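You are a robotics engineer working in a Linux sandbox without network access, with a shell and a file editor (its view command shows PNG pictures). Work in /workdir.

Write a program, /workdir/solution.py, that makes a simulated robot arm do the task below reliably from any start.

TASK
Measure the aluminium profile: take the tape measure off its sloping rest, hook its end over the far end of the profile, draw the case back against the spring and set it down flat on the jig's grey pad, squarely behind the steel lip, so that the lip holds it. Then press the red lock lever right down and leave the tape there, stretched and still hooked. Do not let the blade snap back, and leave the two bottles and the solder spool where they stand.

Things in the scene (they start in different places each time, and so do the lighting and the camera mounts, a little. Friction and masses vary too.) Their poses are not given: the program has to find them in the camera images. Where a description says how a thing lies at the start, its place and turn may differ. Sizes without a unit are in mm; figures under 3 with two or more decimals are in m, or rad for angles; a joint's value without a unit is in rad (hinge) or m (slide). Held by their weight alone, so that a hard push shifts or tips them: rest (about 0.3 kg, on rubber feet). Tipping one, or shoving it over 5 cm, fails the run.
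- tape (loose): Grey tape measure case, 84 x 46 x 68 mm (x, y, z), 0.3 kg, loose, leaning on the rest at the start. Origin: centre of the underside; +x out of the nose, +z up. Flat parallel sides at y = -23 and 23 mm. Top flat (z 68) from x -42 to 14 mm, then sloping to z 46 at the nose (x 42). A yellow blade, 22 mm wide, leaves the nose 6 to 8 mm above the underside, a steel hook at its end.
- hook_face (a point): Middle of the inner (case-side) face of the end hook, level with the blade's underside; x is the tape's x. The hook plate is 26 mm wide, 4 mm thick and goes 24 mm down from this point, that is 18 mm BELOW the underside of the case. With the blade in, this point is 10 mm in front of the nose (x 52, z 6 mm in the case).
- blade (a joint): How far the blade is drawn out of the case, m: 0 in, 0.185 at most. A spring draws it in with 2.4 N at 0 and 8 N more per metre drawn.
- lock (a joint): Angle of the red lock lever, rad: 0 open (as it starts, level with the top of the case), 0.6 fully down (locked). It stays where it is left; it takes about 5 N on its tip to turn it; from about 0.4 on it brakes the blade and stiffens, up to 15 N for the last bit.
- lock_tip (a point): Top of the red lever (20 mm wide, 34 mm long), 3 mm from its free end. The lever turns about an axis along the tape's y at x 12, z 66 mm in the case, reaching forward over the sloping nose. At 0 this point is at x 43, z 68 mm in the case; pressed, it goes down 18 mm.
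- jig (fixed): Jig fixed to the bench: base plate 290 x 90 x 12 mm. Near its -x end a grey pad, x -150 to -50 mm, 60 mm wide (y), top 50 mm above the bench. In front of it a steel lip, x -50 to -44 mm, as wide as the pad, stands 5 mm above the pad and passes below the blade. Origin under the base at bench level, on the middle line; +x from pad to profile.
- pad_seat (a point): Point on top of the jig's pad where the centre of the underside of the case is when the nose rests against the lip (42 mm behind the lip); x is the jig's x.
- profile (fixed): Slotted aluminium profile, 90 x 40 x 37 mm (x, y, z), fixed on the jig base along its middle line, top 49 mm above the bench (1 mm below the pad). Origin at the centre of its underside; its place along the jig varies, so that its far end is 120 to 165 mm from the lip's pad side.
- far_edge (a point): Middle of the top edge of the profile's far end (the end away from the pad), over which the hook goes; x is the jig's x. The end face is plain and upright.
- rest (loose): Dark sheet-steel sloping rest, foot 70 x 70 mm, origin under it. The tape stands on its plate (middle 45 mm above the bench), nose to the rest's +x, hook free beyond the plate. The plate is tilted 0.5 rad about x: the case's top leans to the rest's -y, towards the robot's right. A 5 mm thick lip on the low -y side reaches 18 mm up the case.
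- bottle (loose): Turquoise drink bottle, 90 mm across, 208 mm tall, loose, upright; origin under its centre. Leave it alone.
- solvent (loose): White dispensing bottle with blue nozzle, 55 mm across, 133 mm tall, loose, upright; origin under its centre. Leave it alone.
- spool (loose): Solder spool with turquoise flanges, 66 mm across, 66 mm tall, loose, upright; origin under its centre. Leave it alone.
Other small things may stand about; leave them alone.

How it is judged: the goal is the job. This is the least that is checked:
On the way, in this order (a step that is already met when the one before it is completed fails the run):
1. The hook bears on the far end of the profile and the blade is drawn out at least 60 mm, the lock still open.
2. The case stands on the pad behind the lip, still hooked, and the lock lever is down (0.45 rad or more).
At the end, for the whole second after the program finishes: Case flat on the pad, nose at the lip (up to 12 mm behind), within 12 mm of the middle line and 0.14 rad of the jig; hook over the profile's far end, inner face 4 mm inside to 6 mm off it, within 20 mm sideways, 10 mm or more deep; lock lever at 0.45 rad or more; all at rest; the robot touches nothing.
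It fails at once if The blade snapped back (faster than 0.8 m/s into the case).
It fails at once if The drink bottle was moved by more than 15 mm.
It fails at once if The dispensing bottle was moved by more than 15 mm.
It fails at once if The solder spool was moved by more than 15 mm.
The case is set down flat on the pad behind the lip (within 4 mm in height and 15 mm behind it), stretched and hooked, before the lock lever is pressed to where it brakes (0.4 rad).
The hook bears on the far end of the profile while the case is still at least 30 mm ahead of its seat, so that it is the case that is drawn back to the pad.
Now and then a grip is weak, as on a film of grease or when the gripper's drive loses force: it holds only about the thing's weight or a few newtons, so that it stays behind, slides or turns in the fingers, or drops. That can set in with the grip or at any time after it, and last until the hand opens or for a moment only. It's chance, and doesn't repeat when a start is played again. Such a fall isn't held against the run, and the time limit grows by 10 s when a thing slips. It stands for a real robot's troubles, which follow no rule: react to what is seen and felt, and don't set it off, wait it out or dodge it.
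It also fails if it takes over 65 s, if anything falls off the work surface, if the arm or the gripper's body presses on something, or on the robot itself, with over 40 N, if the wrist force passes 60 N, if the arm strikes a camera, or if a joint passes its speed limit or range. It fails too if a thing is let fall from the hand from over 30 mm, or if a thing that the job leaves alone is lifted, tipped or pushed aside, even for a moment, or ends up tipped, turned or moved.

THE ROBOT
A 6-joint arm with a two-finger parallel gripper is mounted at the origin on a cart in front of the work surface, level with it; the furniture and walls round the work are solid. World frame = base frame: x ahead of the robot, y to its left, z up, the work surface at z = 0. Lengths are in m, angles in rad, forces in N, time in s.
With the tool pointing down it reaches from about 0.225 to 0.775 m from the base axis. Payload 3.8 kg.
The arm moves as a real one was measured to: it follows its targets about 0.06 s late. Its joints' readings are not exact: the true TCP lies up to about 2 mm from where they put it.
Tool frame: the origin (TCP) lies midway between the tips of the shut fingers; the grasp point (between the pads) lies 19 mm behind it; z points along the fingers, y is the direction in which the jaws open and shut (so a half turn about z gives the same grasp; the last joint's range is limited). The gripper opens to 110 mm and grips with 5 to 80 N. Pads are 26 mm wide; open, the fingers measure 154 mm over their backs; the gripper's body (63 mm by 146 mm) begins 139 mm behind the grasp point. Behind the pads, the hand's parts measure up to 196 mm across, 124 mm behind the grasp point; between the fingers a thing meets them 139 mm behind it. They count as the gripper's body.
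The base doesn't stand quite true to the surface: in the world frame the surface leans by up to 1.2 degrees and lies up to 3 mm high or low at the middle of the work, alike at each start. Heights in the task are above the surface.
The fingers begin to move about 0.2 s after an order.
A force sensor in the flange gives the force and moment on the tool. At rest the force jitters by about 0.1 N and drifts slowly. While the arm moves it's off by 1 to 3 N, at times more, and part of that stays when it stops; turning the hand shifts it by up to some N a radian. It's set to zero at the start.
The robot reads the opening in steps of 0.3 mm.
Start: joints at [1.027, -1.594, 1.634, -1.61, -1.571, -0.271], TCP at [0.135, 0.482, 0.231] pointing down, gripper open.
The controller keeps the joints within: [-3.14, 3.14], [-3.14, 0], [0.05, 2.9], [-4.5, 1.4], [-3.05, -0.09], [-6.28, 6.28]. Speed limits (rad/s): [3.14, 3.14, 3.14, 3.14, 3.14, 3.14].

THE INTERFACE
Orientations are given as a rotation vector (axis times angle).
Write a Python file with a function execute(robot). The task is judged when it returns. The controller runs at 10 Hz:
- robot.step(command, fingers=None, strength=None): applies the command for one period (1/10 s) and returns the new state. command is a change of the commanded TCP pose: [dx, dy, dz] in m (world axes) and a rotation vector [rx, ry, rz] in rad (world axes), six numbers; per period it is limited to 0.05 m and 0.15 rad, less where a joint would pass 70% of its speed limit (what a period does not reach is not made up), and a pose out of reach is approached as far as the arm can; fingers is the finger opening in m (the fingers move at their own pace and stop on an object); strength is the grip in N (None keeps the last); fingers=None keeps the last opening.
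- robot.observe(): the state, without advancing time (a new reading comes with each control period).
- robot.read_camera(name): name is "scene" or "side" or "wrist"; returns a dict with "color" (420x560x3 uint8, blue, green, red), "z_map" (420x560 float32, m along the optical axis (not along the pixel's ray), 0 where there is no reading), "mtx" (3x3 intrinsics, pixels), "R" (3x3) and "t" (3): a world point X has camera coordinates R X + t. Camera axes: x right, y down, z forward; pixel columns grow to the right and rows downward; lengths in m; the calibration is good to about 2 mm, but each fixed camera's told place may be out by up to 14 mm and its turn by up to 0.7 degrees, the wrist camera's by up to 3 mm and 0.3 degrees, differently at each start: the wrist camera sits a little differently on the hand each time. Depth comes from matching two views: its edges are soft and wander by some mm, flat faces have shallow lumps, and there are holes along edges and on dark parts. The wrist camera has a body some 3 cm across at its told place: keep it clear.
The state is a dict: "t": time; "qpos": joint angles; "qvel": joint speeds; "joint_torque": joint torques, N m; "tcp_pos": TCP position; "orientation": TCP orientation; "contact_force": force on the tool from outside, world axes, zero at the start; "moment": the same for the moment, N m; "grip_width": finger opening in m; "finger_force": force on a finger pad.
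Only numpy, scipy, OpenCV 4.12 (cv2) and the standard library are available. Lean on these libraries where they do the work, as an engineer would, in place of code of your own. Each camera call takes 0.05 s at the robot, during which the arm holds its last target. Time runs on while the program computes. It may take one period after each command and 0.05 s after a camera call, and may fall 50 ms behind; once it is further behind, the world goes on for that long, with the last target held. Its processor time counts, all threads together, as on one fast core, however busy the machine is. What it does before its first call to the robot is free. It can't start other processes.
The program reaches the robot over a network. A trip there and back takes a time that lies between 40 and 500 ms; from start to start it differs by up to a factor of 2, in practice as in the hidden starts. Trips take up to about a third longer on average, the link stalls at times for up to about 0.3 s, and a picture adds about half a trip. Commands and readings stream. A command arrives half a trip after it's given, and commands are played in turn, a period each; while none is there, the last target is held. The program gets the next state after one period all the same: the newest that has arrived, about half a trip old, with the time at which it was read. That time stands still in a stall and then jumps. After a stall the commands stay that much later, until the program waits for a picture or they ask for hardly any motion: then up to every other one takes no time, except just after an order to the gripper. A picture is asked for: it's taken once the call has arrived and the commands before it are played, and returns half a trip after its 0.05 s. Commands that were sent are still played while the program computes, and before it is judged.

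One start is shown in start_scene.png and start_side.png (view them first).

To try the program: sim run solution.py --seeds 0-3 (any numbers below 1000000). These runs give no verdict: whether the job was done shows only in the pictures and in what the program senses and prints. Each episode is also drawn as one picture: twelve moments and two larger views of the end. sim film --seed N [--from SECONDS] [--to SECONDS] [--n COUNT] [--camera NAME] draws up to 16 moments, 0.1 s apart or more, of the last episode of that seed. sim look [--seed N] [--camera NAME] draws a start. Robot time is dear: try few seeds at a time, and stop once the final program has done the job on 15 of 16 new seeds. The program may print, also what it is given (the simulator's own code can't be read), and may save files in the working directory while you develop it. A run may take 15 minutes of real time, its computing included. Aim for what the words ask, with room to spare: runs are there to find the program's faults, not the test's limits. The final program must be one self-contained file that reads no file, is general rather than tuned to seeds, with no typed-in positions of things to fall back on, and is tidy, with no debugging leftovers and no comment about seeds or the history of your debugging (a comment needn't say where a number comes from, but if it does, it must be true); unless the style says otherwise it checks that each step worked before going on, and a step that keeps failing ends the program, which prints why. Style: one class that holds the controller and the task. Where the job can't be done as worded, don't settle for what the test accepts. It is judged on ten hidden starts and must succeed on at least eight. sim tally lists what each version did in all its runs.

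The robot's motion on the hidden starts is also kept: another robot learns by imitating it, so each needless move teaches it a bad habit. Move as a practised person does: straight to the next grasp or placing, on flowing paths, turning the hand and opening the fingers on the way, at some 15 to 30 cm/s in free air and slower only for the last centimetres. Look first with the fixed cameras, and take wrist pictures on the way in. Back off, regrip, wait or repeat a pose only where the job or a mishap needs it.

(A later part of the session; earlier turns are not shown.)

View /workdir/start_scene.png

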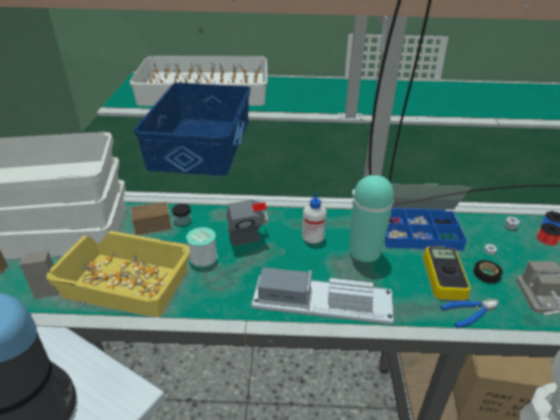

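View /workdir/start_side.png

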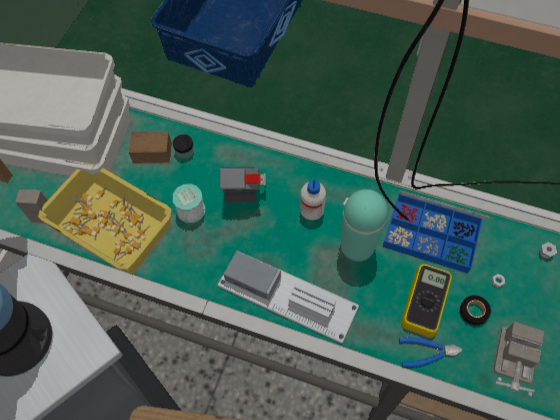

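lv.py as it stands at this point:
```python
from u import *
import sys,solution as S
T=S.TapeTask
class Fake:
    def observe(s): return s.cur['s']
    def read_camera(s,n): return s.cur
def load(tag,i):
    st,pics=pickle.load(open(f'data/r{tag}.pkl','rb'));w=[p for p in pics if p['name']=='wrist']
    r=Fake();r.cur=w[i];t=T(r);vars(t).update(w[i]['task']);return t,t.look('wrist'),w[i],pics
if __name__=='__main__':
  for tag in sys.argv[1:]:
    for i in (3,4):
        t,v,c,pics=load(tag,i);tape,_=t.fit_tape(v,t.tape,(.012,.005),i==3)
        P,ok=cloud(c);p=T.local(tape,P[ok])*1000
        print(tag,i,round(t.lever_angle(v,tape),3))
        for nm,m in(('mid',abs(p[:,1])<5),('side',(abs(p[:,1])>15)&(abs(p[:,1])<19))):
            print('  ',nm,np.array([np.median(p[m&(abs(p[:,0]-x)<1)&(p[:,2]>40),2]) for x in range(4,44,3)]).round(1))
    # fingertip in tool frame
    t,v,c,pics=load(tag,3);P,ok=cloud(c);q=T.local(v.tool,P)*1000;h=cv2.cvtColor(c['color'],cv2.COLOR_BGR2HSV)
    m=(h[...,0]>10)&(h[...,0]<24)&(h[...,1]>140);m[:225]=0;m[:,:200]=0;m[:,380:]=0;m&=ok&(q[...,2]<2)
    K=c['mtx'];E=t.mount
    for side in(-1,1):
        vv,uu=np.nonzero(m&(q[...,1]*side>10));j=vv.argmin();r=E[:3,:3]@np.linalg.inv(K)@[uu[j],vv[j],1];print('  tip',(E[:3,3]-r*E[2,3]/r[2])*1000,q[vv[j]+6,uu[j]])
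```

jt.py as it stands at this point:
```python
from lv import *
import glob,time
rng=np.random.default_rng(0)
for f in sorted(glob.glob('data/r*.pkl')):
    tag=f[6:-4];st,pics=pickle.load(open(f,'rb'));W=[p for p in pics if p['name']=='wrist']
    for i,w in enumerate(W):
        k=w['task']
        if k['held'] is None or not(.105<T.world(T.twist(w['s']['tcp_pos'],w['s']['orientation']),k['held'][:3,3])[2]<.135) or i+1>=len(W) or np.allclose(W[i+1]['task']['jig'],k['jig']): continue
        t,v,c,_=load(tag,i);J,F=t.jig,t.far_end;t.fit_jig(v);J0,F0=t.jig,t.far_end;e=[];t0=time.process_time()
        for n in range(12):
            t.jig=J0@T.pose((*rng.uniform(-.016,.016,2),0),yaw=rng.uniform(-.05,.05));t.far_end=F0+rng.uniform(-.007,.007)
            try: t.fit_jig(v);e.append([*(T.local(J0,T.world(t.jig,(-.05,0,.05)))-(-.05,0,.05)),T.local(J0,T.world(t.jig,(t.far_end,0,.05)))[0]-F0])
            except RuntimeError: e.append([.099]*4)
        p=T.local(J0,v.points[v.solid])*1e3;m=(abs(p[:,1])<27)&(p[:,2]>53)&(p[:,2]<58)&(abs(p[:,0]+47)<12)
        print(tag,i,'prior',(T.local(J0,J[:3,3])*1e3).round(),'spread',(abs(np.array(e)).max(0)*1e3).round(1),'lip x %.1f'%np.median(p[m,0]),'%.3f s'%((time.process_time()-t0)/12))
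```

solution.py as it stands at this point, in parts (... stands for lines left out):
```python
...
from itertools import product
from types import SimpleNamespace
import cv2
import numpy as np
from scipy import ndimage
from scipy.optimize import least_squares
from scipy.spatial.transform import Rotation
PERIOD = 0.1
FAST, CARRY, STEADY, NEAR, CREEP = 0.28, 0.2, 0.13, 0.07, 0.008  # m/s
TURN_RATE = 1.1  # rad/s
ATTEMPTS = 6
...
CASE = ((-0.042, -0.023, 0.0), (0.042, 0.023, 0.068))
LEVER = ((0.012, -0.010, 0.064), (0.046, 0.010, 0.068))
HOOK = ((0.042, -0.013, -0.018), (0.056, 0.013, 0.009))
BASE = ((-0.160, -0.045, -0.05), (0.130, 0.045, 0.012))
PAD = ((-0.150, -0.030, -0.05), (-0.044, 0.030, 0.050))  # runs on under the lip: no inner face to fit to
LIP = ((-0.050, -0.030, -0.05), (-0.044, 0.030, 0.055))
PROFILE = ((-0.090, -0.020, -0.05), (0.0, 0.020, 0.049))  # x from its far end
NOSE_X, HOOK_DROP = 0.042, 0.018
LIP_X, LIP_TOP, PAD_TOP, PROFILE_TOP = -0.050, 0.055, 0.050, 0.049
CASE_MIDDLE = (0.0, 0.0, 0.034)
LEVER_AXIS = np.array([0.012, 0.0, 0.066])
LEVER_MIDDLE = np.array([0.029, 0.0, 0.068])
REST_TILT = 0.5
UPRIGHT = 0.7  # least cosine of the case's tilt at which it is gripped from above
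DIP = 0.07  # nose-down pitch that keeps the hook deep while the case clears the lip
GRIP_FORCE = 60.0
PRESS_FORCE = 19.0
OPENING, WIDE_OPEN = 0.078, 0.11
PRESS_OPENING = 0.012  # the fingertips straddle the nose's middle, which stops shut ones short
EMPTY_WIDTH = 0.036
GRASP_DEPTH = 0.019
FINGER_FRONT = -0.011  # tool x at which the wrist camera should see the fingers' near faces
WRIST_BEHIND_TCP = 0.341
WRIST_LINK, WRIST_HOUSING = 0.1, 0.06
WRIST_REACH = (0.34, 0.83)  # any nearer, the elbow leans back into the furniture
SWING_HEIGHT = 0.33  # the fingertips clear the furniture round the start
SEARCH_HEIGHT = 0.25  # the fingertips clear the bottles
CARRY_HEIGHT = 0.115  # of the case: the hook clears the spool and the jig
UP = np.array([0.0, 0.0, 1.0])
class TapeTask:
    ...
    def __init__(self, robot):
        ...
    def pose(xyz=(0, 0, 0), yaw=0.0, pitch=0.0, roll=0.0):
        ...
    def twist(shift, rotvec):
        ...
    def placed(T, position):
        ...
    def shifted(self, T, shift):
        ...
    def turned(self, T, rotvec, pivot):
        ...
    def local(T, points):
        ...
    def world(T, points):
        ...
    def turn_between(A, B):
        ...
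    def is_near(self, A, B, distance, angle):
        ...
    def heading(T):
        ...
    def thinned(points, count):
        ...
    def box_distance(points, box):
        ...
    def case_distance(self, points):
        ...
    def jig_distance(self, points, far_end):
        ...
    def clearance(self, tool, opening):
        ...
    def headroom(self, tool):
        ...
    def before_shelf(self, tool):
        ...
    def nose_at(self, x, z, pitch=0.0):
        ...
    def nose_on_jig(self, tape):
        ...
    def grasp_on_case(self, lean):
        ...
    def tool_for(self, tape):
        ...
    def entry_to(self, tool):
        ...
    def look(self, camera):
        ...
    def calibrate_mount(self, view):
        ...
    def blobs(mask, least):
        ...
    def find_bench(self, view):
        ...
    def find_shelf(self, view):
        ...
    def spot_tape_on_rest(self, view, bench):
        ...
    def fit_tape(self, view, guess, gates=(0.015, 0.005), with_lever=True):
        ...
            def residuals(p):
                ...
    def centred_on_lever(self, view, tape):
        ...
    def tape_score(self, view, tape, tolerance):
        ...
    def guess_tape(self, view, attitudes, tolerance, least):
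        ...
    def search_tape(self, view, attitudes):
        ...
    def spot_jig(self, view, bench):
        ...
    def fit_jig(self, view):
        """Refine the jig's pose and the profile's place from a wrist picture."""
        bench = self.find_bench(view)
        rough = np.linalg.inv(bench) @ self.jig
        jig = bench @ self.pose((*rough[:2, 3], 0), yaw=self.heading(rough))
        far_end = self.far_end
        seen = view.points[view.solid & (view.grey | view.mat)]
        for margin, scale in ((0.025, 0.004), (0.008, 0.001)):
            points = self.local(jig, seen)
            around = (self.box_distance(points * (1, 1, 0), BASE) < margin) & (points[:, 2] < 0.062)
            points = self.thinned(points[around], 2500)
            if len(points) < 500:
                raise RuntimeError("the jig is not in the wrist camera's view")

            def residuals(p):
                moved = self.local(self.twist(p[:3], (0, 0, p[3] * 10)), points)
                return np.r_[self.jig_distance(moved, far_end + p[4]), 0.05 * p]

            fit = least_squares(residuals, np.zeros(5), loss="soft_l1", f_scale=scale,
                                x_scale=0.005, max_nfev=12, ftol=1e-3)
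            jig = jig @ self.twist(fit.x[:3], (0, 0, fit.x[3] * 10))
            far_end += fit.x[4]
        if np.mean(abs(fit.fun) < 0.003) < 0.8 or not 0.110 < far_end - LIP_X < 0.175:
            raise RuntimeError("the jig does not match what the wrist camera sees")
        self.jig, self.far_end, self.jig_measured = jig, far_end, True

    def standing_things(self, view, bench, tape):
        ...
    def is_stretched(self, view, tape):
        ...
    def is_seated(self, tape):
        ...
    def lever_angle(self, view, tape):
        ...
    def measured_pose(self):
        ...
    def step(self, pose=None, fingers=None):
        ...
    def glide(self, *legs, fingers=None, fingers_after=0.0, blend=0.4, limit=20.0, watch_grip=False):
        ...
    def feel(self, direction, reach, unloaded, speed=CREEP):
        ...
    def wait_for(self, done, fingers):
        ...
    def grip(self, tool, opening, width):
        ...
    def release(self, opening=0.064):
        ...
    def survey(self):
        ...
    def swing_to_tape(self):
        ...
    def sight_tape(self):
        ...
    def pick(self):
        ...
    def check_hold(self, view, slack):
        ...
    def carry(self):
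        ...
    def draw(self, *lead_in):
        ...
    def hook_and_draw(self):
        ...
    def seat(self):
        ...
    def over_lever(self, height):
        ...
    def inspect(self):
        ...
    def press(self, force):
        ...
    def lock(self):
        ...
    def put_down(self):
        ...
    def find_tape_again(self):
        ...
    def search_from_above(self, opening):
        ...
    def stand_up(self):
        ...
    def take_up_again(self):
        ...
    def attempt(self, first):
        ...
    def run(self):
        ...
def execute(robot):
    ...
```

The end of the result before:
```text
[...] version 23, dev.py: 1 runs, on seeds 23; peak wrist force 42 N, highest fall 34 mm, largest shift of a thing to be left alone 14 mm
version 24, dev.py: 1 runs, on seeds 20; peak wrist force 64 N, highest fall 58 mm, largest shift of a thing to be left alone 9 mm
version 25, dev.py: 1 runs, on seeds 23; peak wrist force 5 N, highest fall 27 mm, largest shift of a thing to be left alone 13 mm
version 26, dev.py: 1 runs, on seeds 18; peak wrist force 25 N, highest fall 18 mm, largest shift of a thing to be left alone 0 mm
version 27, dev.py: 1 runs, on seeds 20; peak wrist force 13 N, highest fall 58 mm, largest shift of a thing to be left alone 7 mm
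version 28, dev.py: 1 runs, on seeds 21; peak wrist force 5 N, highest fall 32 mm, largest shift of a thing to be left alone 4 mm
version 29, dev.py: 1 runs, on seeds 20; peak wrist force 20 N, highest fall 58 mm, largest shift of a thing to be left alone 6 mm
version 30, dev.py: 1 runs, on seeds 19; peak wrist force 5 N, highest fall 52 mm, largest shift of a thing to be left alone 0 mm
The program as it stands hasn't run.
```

```bash
cd /workdir && OMP_NUM_THREADS=1 python3 jt.py; cp solution.py sol_bak.py
python3 - <<'E'
s=open('solution.py').read()
s=s.replace("((0.025, 0.004), (0.008, 0.001)):","((0.025, 0.004), (0.008, 0.001), (0.008, 0.001)):")
s=s.replace("""f_scale=scale,
                                x_scale=0.005, max_nfev=12, ftol=1e-3)""","""f_scale=scale,
                                x_scale=0.005, max_nfev=15, ftol=1e-4)""")
open('solution.py','w').write(s)
E
echo; OMP_NUM_THREADS=1 python3 jt.py
```

```text
24016 1 prior [ 1. -3.  5.] spread [1.3 1.3 0.  0.4] lip x -48.2 0.087 s
24319 1 prior [ 0. -2.  7.] spread [0.3 0.5 0.  0. ] lip x -48.9 0.081 s
24319 5 prior [-1.  0.  0.] spread [3.3 0.8 0.1 0.3] lip x -49.5 0.066 s
25645 5 prior [7. 2. 6.] spread [0.1 0.4 0.  0.4] lip x -46.8 0.072 s
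26331 1 prior [5. 2. 7.] spread [0.8 0.6 0.  0.4] lip x -47.2 0.069 s
3417 1 prior [-4. -2.  2.] spread [0.3 0.5 0.  0.6] lip x -47.6 0.064 s
39103 1 prior [1. 2. 4.] spread [0.9 0.6 0.  0.2] lip x -48.7 0.075 s
44918 6 prior [ 4. -0.  7.] spread [0.1 0.6 0.  0.3] lip x -46.2 0.062 s
44918 14 prior [5. 0. 0.] spread [0.6 0.4 0.  0.4] lip x -48.0 0.071 s
5101 1 prior [-1.  0.  3.] spread [0.4 0.4 0.  0.1] lip x -48.4 0.072 s
68651 1 prior [-0. -5.  4.] spread [2.4 0.6 0.  0.2] lip x -47.3 0.066 s
71750 1 prior [-1.  1.  0.] spread [2.6 0.4 0.  0.4] lip x -46.1 0.068 s
71750 5 prior [-1. -0.  0.] spread [0.2 0.6 0.  0.2] lip x -48.6 0.069 s
75676 1 prior [ 1. -1.  3.] spread [0.5 0.3 0.  0.2] lip x -47.3 0.072 s
81508 1 prior [4. 1. 4.] spread [1.7 0.6 0.  0.1] lip x -48.7 0.073 s
92862 1 prior [ 1. -1.  5.] spread [1.9 0.6 0.  0.1] lip x -48.7 0.061 s
94907 1 prior [ 1. -5.  9.] spread [0.7 0.4 0.1 0.4] lip x -48.7 0.079 s
95466 1 prior [3. 2. 2.] spread [1.3 0.7 0.  0.3] lip x -48.2 0.079 s
98626 1 prior [1. 1. 5.] spread [1.5 0.4 0.  0.4] lip x -48.5 0.073 s
98654 1 prior [ 3. -1.  6.] spread [0.8 0.3 0.  0.5] lip x -47.9 0.051 s

24016 1 prior [ 0. -3.  5.] spread [0.9 1.8 0.1 0.4] lip x -48.8 0.144 s
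24319 1 prior [ 0. -2.  7.] spread [0.2 0.4 0.  0. ] lip x -48.9 0.120 s
24319 5 prior [2. 0. 0.] spread [2.6 0.8 0.1 0.2] lip x -46.8 0.121 s
25645 5 prior [7. 2. 6.] spread [0.3 0.1 0.  0.2] lip x -46.8 0.119 s
26331 1 prior [5. 1. 7.] spread [0.1 0.3 0.  0.9] lip x -46.9 0.135 s
3417 1 prior [-4. -2.  2.] spread [0.2 0.4 0.  0.6] lip x -47.8 0.118 s
39103 1 prior [2. 2. 4.] spread [0.6 1.2 0.  0.2] lip x -47.6 0.126 s
44918 6 prior [ 4. -1.  7.] spread [0.  0.4 0.1 0.3] lip x -46.1 0.102 s
44918 14 prior [6. 1. 0.] spread [0.3 0.2 0.  0.5] lip x -47.5 0.112 s
5101 1 prior [-1. -0.  3.] spread [0.1 0.8 0.  0.1] lip x -48.3 0.064 s
68651 1 prior [-0. -6.  4.] spread [2.4 0.6 0.1 0.1] lip x -47.1 0.084 s
71750 1 prior [-1.  1.  0.] spread [0.3 0.7 0.1 0.2] lip x -46.5 0.101 s
71750 5 prior [-1. -0.  0.] spread [0.3 0.4 0.  0.3] lip x -48.4 0.125 s
75676 1 prior [ 1. -1.  3.] spread [0.4 0.4 0.  0.1] lip x -47.3 0.122 s
81508 1 prior [4. 0. 4.] spread [1.4 0.5 0.  0.1] lip x -48.7 0.113 s
92862 1 prior [ 2. -1.  5.] spread [1.5 0.7 0.  0.1] lip x -47.3 0.094 s
94907 1 prior [ 1. -5.  9.] spread [0.4 0.8 0.  0.3] lip x -48.3 0.076 s
95466 1 prior [4. 2. 2.] spread [0.4 0.8 0.  0.3] lip x -47.5 0.082 s
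98626 1 prior [1. 0. 5.] spread [1.1 0.9 0.  0.9] lip x -48.4 0.118 s
98654 1 prior [ 3. -2.  6.] spread [0.9 0.8 0.  0.3] lip x -48.1 0.112 s
```

```bash
cd /workdir && cat > jt2.py <<'E'
from lv import *
import glob
np.set_printoptions(linewidth=200,precision=1,suppress=True)
print(' '*10,np.arange(-60,-36,2.))
for f in sorted(glob.glob('data/r*.pkl')):
    tag=f[6:-4];st,pics=pickle.load(open(f,'rb'));W=[p for p in pics if p['name']=='wrist']
    for i,w in enumerate(W):
        k=w['task']
        if k['held'] is None or not(.105<T.world(T.twist(w['s']['tcp_pos'],w['s']['orientation']),k['held'][:3,3])[2]<.135) or i+1>=len(W) or np.allclose(W[i+1]['task']['jig'],k['jig']): continue
        t,v,c,_=load(tag,i);t.fit_jig(v);P,ok=cloud(c);P=P-v.tool[:3,:3]@t.mount_error
        p=T.local(t.jig,P[ok])*1e3;p=p[(abs(p[:,1])<25)&(p[:,2]<62)]
        print('%6s %2d '%(tag,i),np.array([np.median(p[abs(p[:,0]-x)<1,2]) if (abs(p[:,0]-x)<1).sum()>5 else 0 for x in range(-60,-36,2)]), 'eye x %.0f'%(T.local(t.jig,v.eye[:3,3])[0]*1e3))
E
OMP_NUM_THREADS=1 python3 jt2.py
```

```text
           [-60. -58. -56. -54. -52. -50. -48. -46. -44. -42. -40. -38.]
 24016  1  [49.9 49.9 49.9 49.8 50.9 54.1 54.4 44.  14.1 12.1 11.9 12.1] eye x -40
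 24319  1  [49.8 49.7 49.5 49.4 50.2 53.7 54.3 43.1 14.3 12.1 12.1 12.1] eye x -40
 24319  5  [49.7 49.8 49.8 49.6 49.5 50.7 54.1 54.3 41.5 14.2 12.1 12.1] eye x -42
 25645  5  [50.4 50.7 49.9 49.9 49.8 51.2 54.3 54.7 49.4 17.3 12.1 11.8] eye x -41
 26331  1  [50.5 49.9 50.  50.  49.8 50.8 54.2 54.4 47.2 15.6 12.2 11.9] eye x -40
  3417  1  [50.1 50.2 50.2 50.1 50.  52.7 54.9 54.2 41.2 14.9 12.1 11.8] eye x -45
 39103  1  [50.1 49.9 49.9 49.9 49.8 52.4 54.7 53.4 25.6 12.4 11.8 12. ] eye x -41
 44918  6  [50.  49.9 50.1 50.5 50.6 52.1 54.4 54.7 35.6 12.3 11.8 11.7] eye x 33
 44918 14  [50.1 51.  49.9 49.9 49.6 51.8 54.5 54.4 42.4 14.4 11.9 11.7] eye x -38
  5101  1  [50.  49.9 49.8 49.7 49.6 53.1 54.7 52.2 43.1 29.8 19.5 13.1] eye x -84
 68651  1  [49.9 49.8 49.8 49.7 49.5 50.9 54.4 54.2 43.1 16.5 12.  11.9] eye x -46
 71750  1  [51.2 50.4 50.  50.1 49.9 51.  54.3 54.7 43.  13.7 11.9 11.9] eye x -39
 71750  5  [50.1 50.2 50.1 50.2 49.9 52.6 55.  53.5 32.4 12.9 12.1 11.8] eye x -44
 75676  1  [49.9 49.8 49.9 49.7 50.  52.6 54.8 54.1 44.6 15.1 11.9 11.8] eye x -37
 81508  1  [50.7 49.7 49.7 49.7 50.3 54.1 54.6 47.  15.5 11.8 12.  11.7] eye x -40
 92862  1  [50.2 49.9 50.1 49.9 49.7 51.5 54.6 53.4 30.7 13.  11.9 11.9] eye x -41
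 94907  1  [49.8 49.8 49.7 49.6 49.7 52.7 54.7 52.4 25.2 12.8 12.1 11.9] eye x -43
 95466  1  [50.6 50.  50.  49.9 49.8 52.3 54.8 53.7 27.9 12.6 12.1 11.9] eye x -39
 98626  1  [50.1 50.2 50.3 50.  50.4 53.9 55.  49.2 22.2 12.7 12.  11.9] eye x -40
 98654  1  [50.2 50.  50.1 50.  50.1 53.3 54.9 53.3 28.9 13.4 12.1 12. ] eye x -42
```

```bash
cd /workdir && cp sol_bak.py solution.py && python3 - <<'E'
s=open('solution.py').read()
old="""        self.jig, self.far_end, self.jig_measured = jig, far_end, True
"""
new="""        offset = self.lip_offset(self.local(jig, seen))
        self.jig, self.far_end, self.jig_measured = jig @ self.pose((offset, 0, 0)), far_end - offset, True

    @staticmethod
    def lip_offset(points):
        \"\"\"How far ahead of its place in the jig's frame the lip's top is seen; it fixes x better than the fit.\"\"\"
        x, y, z = points.T
        x = x - (LIP[0][0] + LIP[1][0]) / 2
        top = x[(abs(x) < 0.012) & (abs(y) < 0.027) & (abs(z - LIP_TOP) < 0.0025)]
        if len(top) < 20:
            raise RuntimeError("the lip is not in the wrist camera's view")
        return np.median(top)
"""
assert old in s
s=s.replace(old,new)
open('solution.py','w').write(s)
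E
sed -i "s/'lip x %.1f'%np.median(p\[m,0\])/'lip x %.1f n %d'%(np.median(p[m,0]),m.sum())/" jt.py
OMP_NUM_THREADS=1 python3 jt.py; OMP_NUM_THREADS=1 python3 jt2.py
```

```text
24016 1 prior [ 2. -3.  5.] spread [0.1 1.3 0.  0.4] lip x -47.0 n 90 0.085 s
24319 1 prior [ 2. -2.  7.] spread [0.  0.4 0.  0. ] lip x -47.0 n 81 0.076 s
24319 5 prior [2. 0. 0.] spread [0.  0.5 0.1 0.3] lip x -47.0 n 89 0.044 s
25645 5 prior [7. 2. 6.] spread [0.1 0.3 0.  0.8] lip x -47.0 n 108 0.045 s
26331 1 prior [5. 2. 7.] spread [0.1 0.4 0.  0.6] lip x -47.0 n 84 0.068 s
3417 1 prior [-3. -2.  2.] spread [0.4 0.4 0.  0.6] lip x -46.9 n 108 0.073 s
39103 1 prior [3. 2. 4.] spread [0.3 0.9 0.1 0.1] lip x -47.0 n 95 0.069 s
44918 6 prior [ 3. -0.  7.] spread [0.  0.6 0.  0.3] lip x -46.9 n 155 0.079 s
44918 14 prior [7. 0. 0.] spread [0.1 0.4 0.  0.6] lip x -47.0 n 103 0.075 s
5101 1 prior [0. 0. 3.] spread [0.1 0.5 0.  0.1] lip x -46.9 n 83 0.066 s
68651 1 prior [ 0. -5.  4.] spread [0.1 0.6 0.  0.2] lip x -46.9 n 86 0.077 s
71750 1 prior [-1.  1.  0.] spread [0.7 0.6 0.  0.3] lip x -46.4 n 108 0.064 s
71750 5 prior [-1. -0.  0.] spread [0.4 0.6 0.  0.2] lip x -48.3 n 99 0.044 s
75676 1 prior [ 2. -1.  3.] spread [0.  0.3 0.  0.1] lip x -46.9 n 112 0.043 s
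81508 1 prior [6. 1. 4.] spread [0.  0.6 0.  0.1] lip x -47.0 n 94 0.076 s
92862 1 prior [ 3. -1.  5.] spread [0.1 0.4 0.1 0.1] lip x -47.0 n 82 0.075 s
94907 1 prior [ 3. -5.  9.] spread [0.1 0.5 0.  0.3] lip x -47.0 n 81 0.082 s
95466 1 prior [4. 2. 2.] spread [0.3 0.6 0.  0.2] lip x -46.9 n 90 0.078 s
98626 1 prior [2. 1. 5.] spread [0.1 0.4 0.  0.4] lip x -46.9 n 100 0.075 s
98654 1 prior [ 4. -1.  6.] spread [0.2 0.7 0.  0.5] lip x -47.0 n 112 0.072 s
           [-60. -58. -56. -54. -52. -50. -48. -46. -44. -42. -40. -38.]
 24016  1  [50.  49.9 49.9 49.9 49.8 50.9 54.3 54.3 39.3 13.4 12.  12. ] eye x -38
 24319  1  [49.9 49.8 49.7 49.5 49.4 50.2 53.9 54.2 40.1 13.4 12.1 12.1] eye x -38
 24319  5  [49.7 49.8 49.6 49.6 49.5 51.4 54.4 54.2 41.  13.2 12.  11.9] eye x -42
 25645  5  [50.5 50.6 50.  49.9 49.8 51.6 54.5 54.7 47.8 16.3 11.9 11.8] eye x -41
 26331  1  [50.5 49.9 50.  50.1 49.8 50.9 54.3 54.4 44.6 15.1 12.2 11.9] eye x -40
  3417  1  [50.1 50.2 50.2 50.2 49.9 51.2 54.2 54.8 48.5 18.4 12.2 11.8] eye x -44
 39103  1  [50.1 49.9 49.9 50.  49.7 50.7 54.1 54.8 46.  14.9 11.9 12. ] eye x -41
 44918  6  [50.1 49.8 50.3 50.6 51.  53.5 54.7 48.6 32.  11.9 11.8 11.7] eye x 33
 44918 14  [50.2 51.4 50.1 49.9 49.7 50.4 54.  54.8 48.1 16.6 12.  11.8] eye x -38
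  5101  1  [49.9 49.9 49.8 49.8 49.7 50.1 53.8 54.4 50.2 39.9 26.4 17.3] eye x -83
 68651  1  [49.8 49.7 49.8 49.7 49.5 50.6 54.2 54.3 44.5 16.7 12.  11.9] eye x -46
 71750  1  [51.1 50.4 50.  50.1 50.  51.  54.3 54.8 45.5 14.  11.9 11.9] eye x -39
 71750  5  [50.1 50.1 50.2 50.2 49.9 52.5 55.  54.6 37.1 13.5 12.1 11.9] eye x -44
 75676  1  [50.  49.8 49.9 49.8 49.9 51.9 54.6 54.4 47.5 17.1 12.  11.8] eye x -36
 81508  1  [50.1 50.6 49.7 49.7 49.8 50.7 54.3 54.5 44.  15.  11.9 12. ] eye x -39
 92862  1  [50.1 49.9 50.1 49.9 49.7 51.  54.5 54.3 37.6 13.6 11.9 11.8] eye x -41
 94907  1  [49.8 49.8 49.8 49.7 49.5 50.2 53.7 54.5 48.5 18.3 12.4 12. ] eye x -42
 95466  1  [50.7 50.1 49.9 49.9 49.7 50.9 54.5 54.5 42.1 13.8 12.  11.9] eye x -38
 98626  1  [50.1 50.1 50.2 50.2 50.  51.  54.5 54.8 45.5 17.6 12.5 11.9] eye x -38
 98654  1  [50.3 50.1 50.  50.  50.  51.5 54.5 54.7 47.6 18.2 12.4 12. ] eye x -41
```

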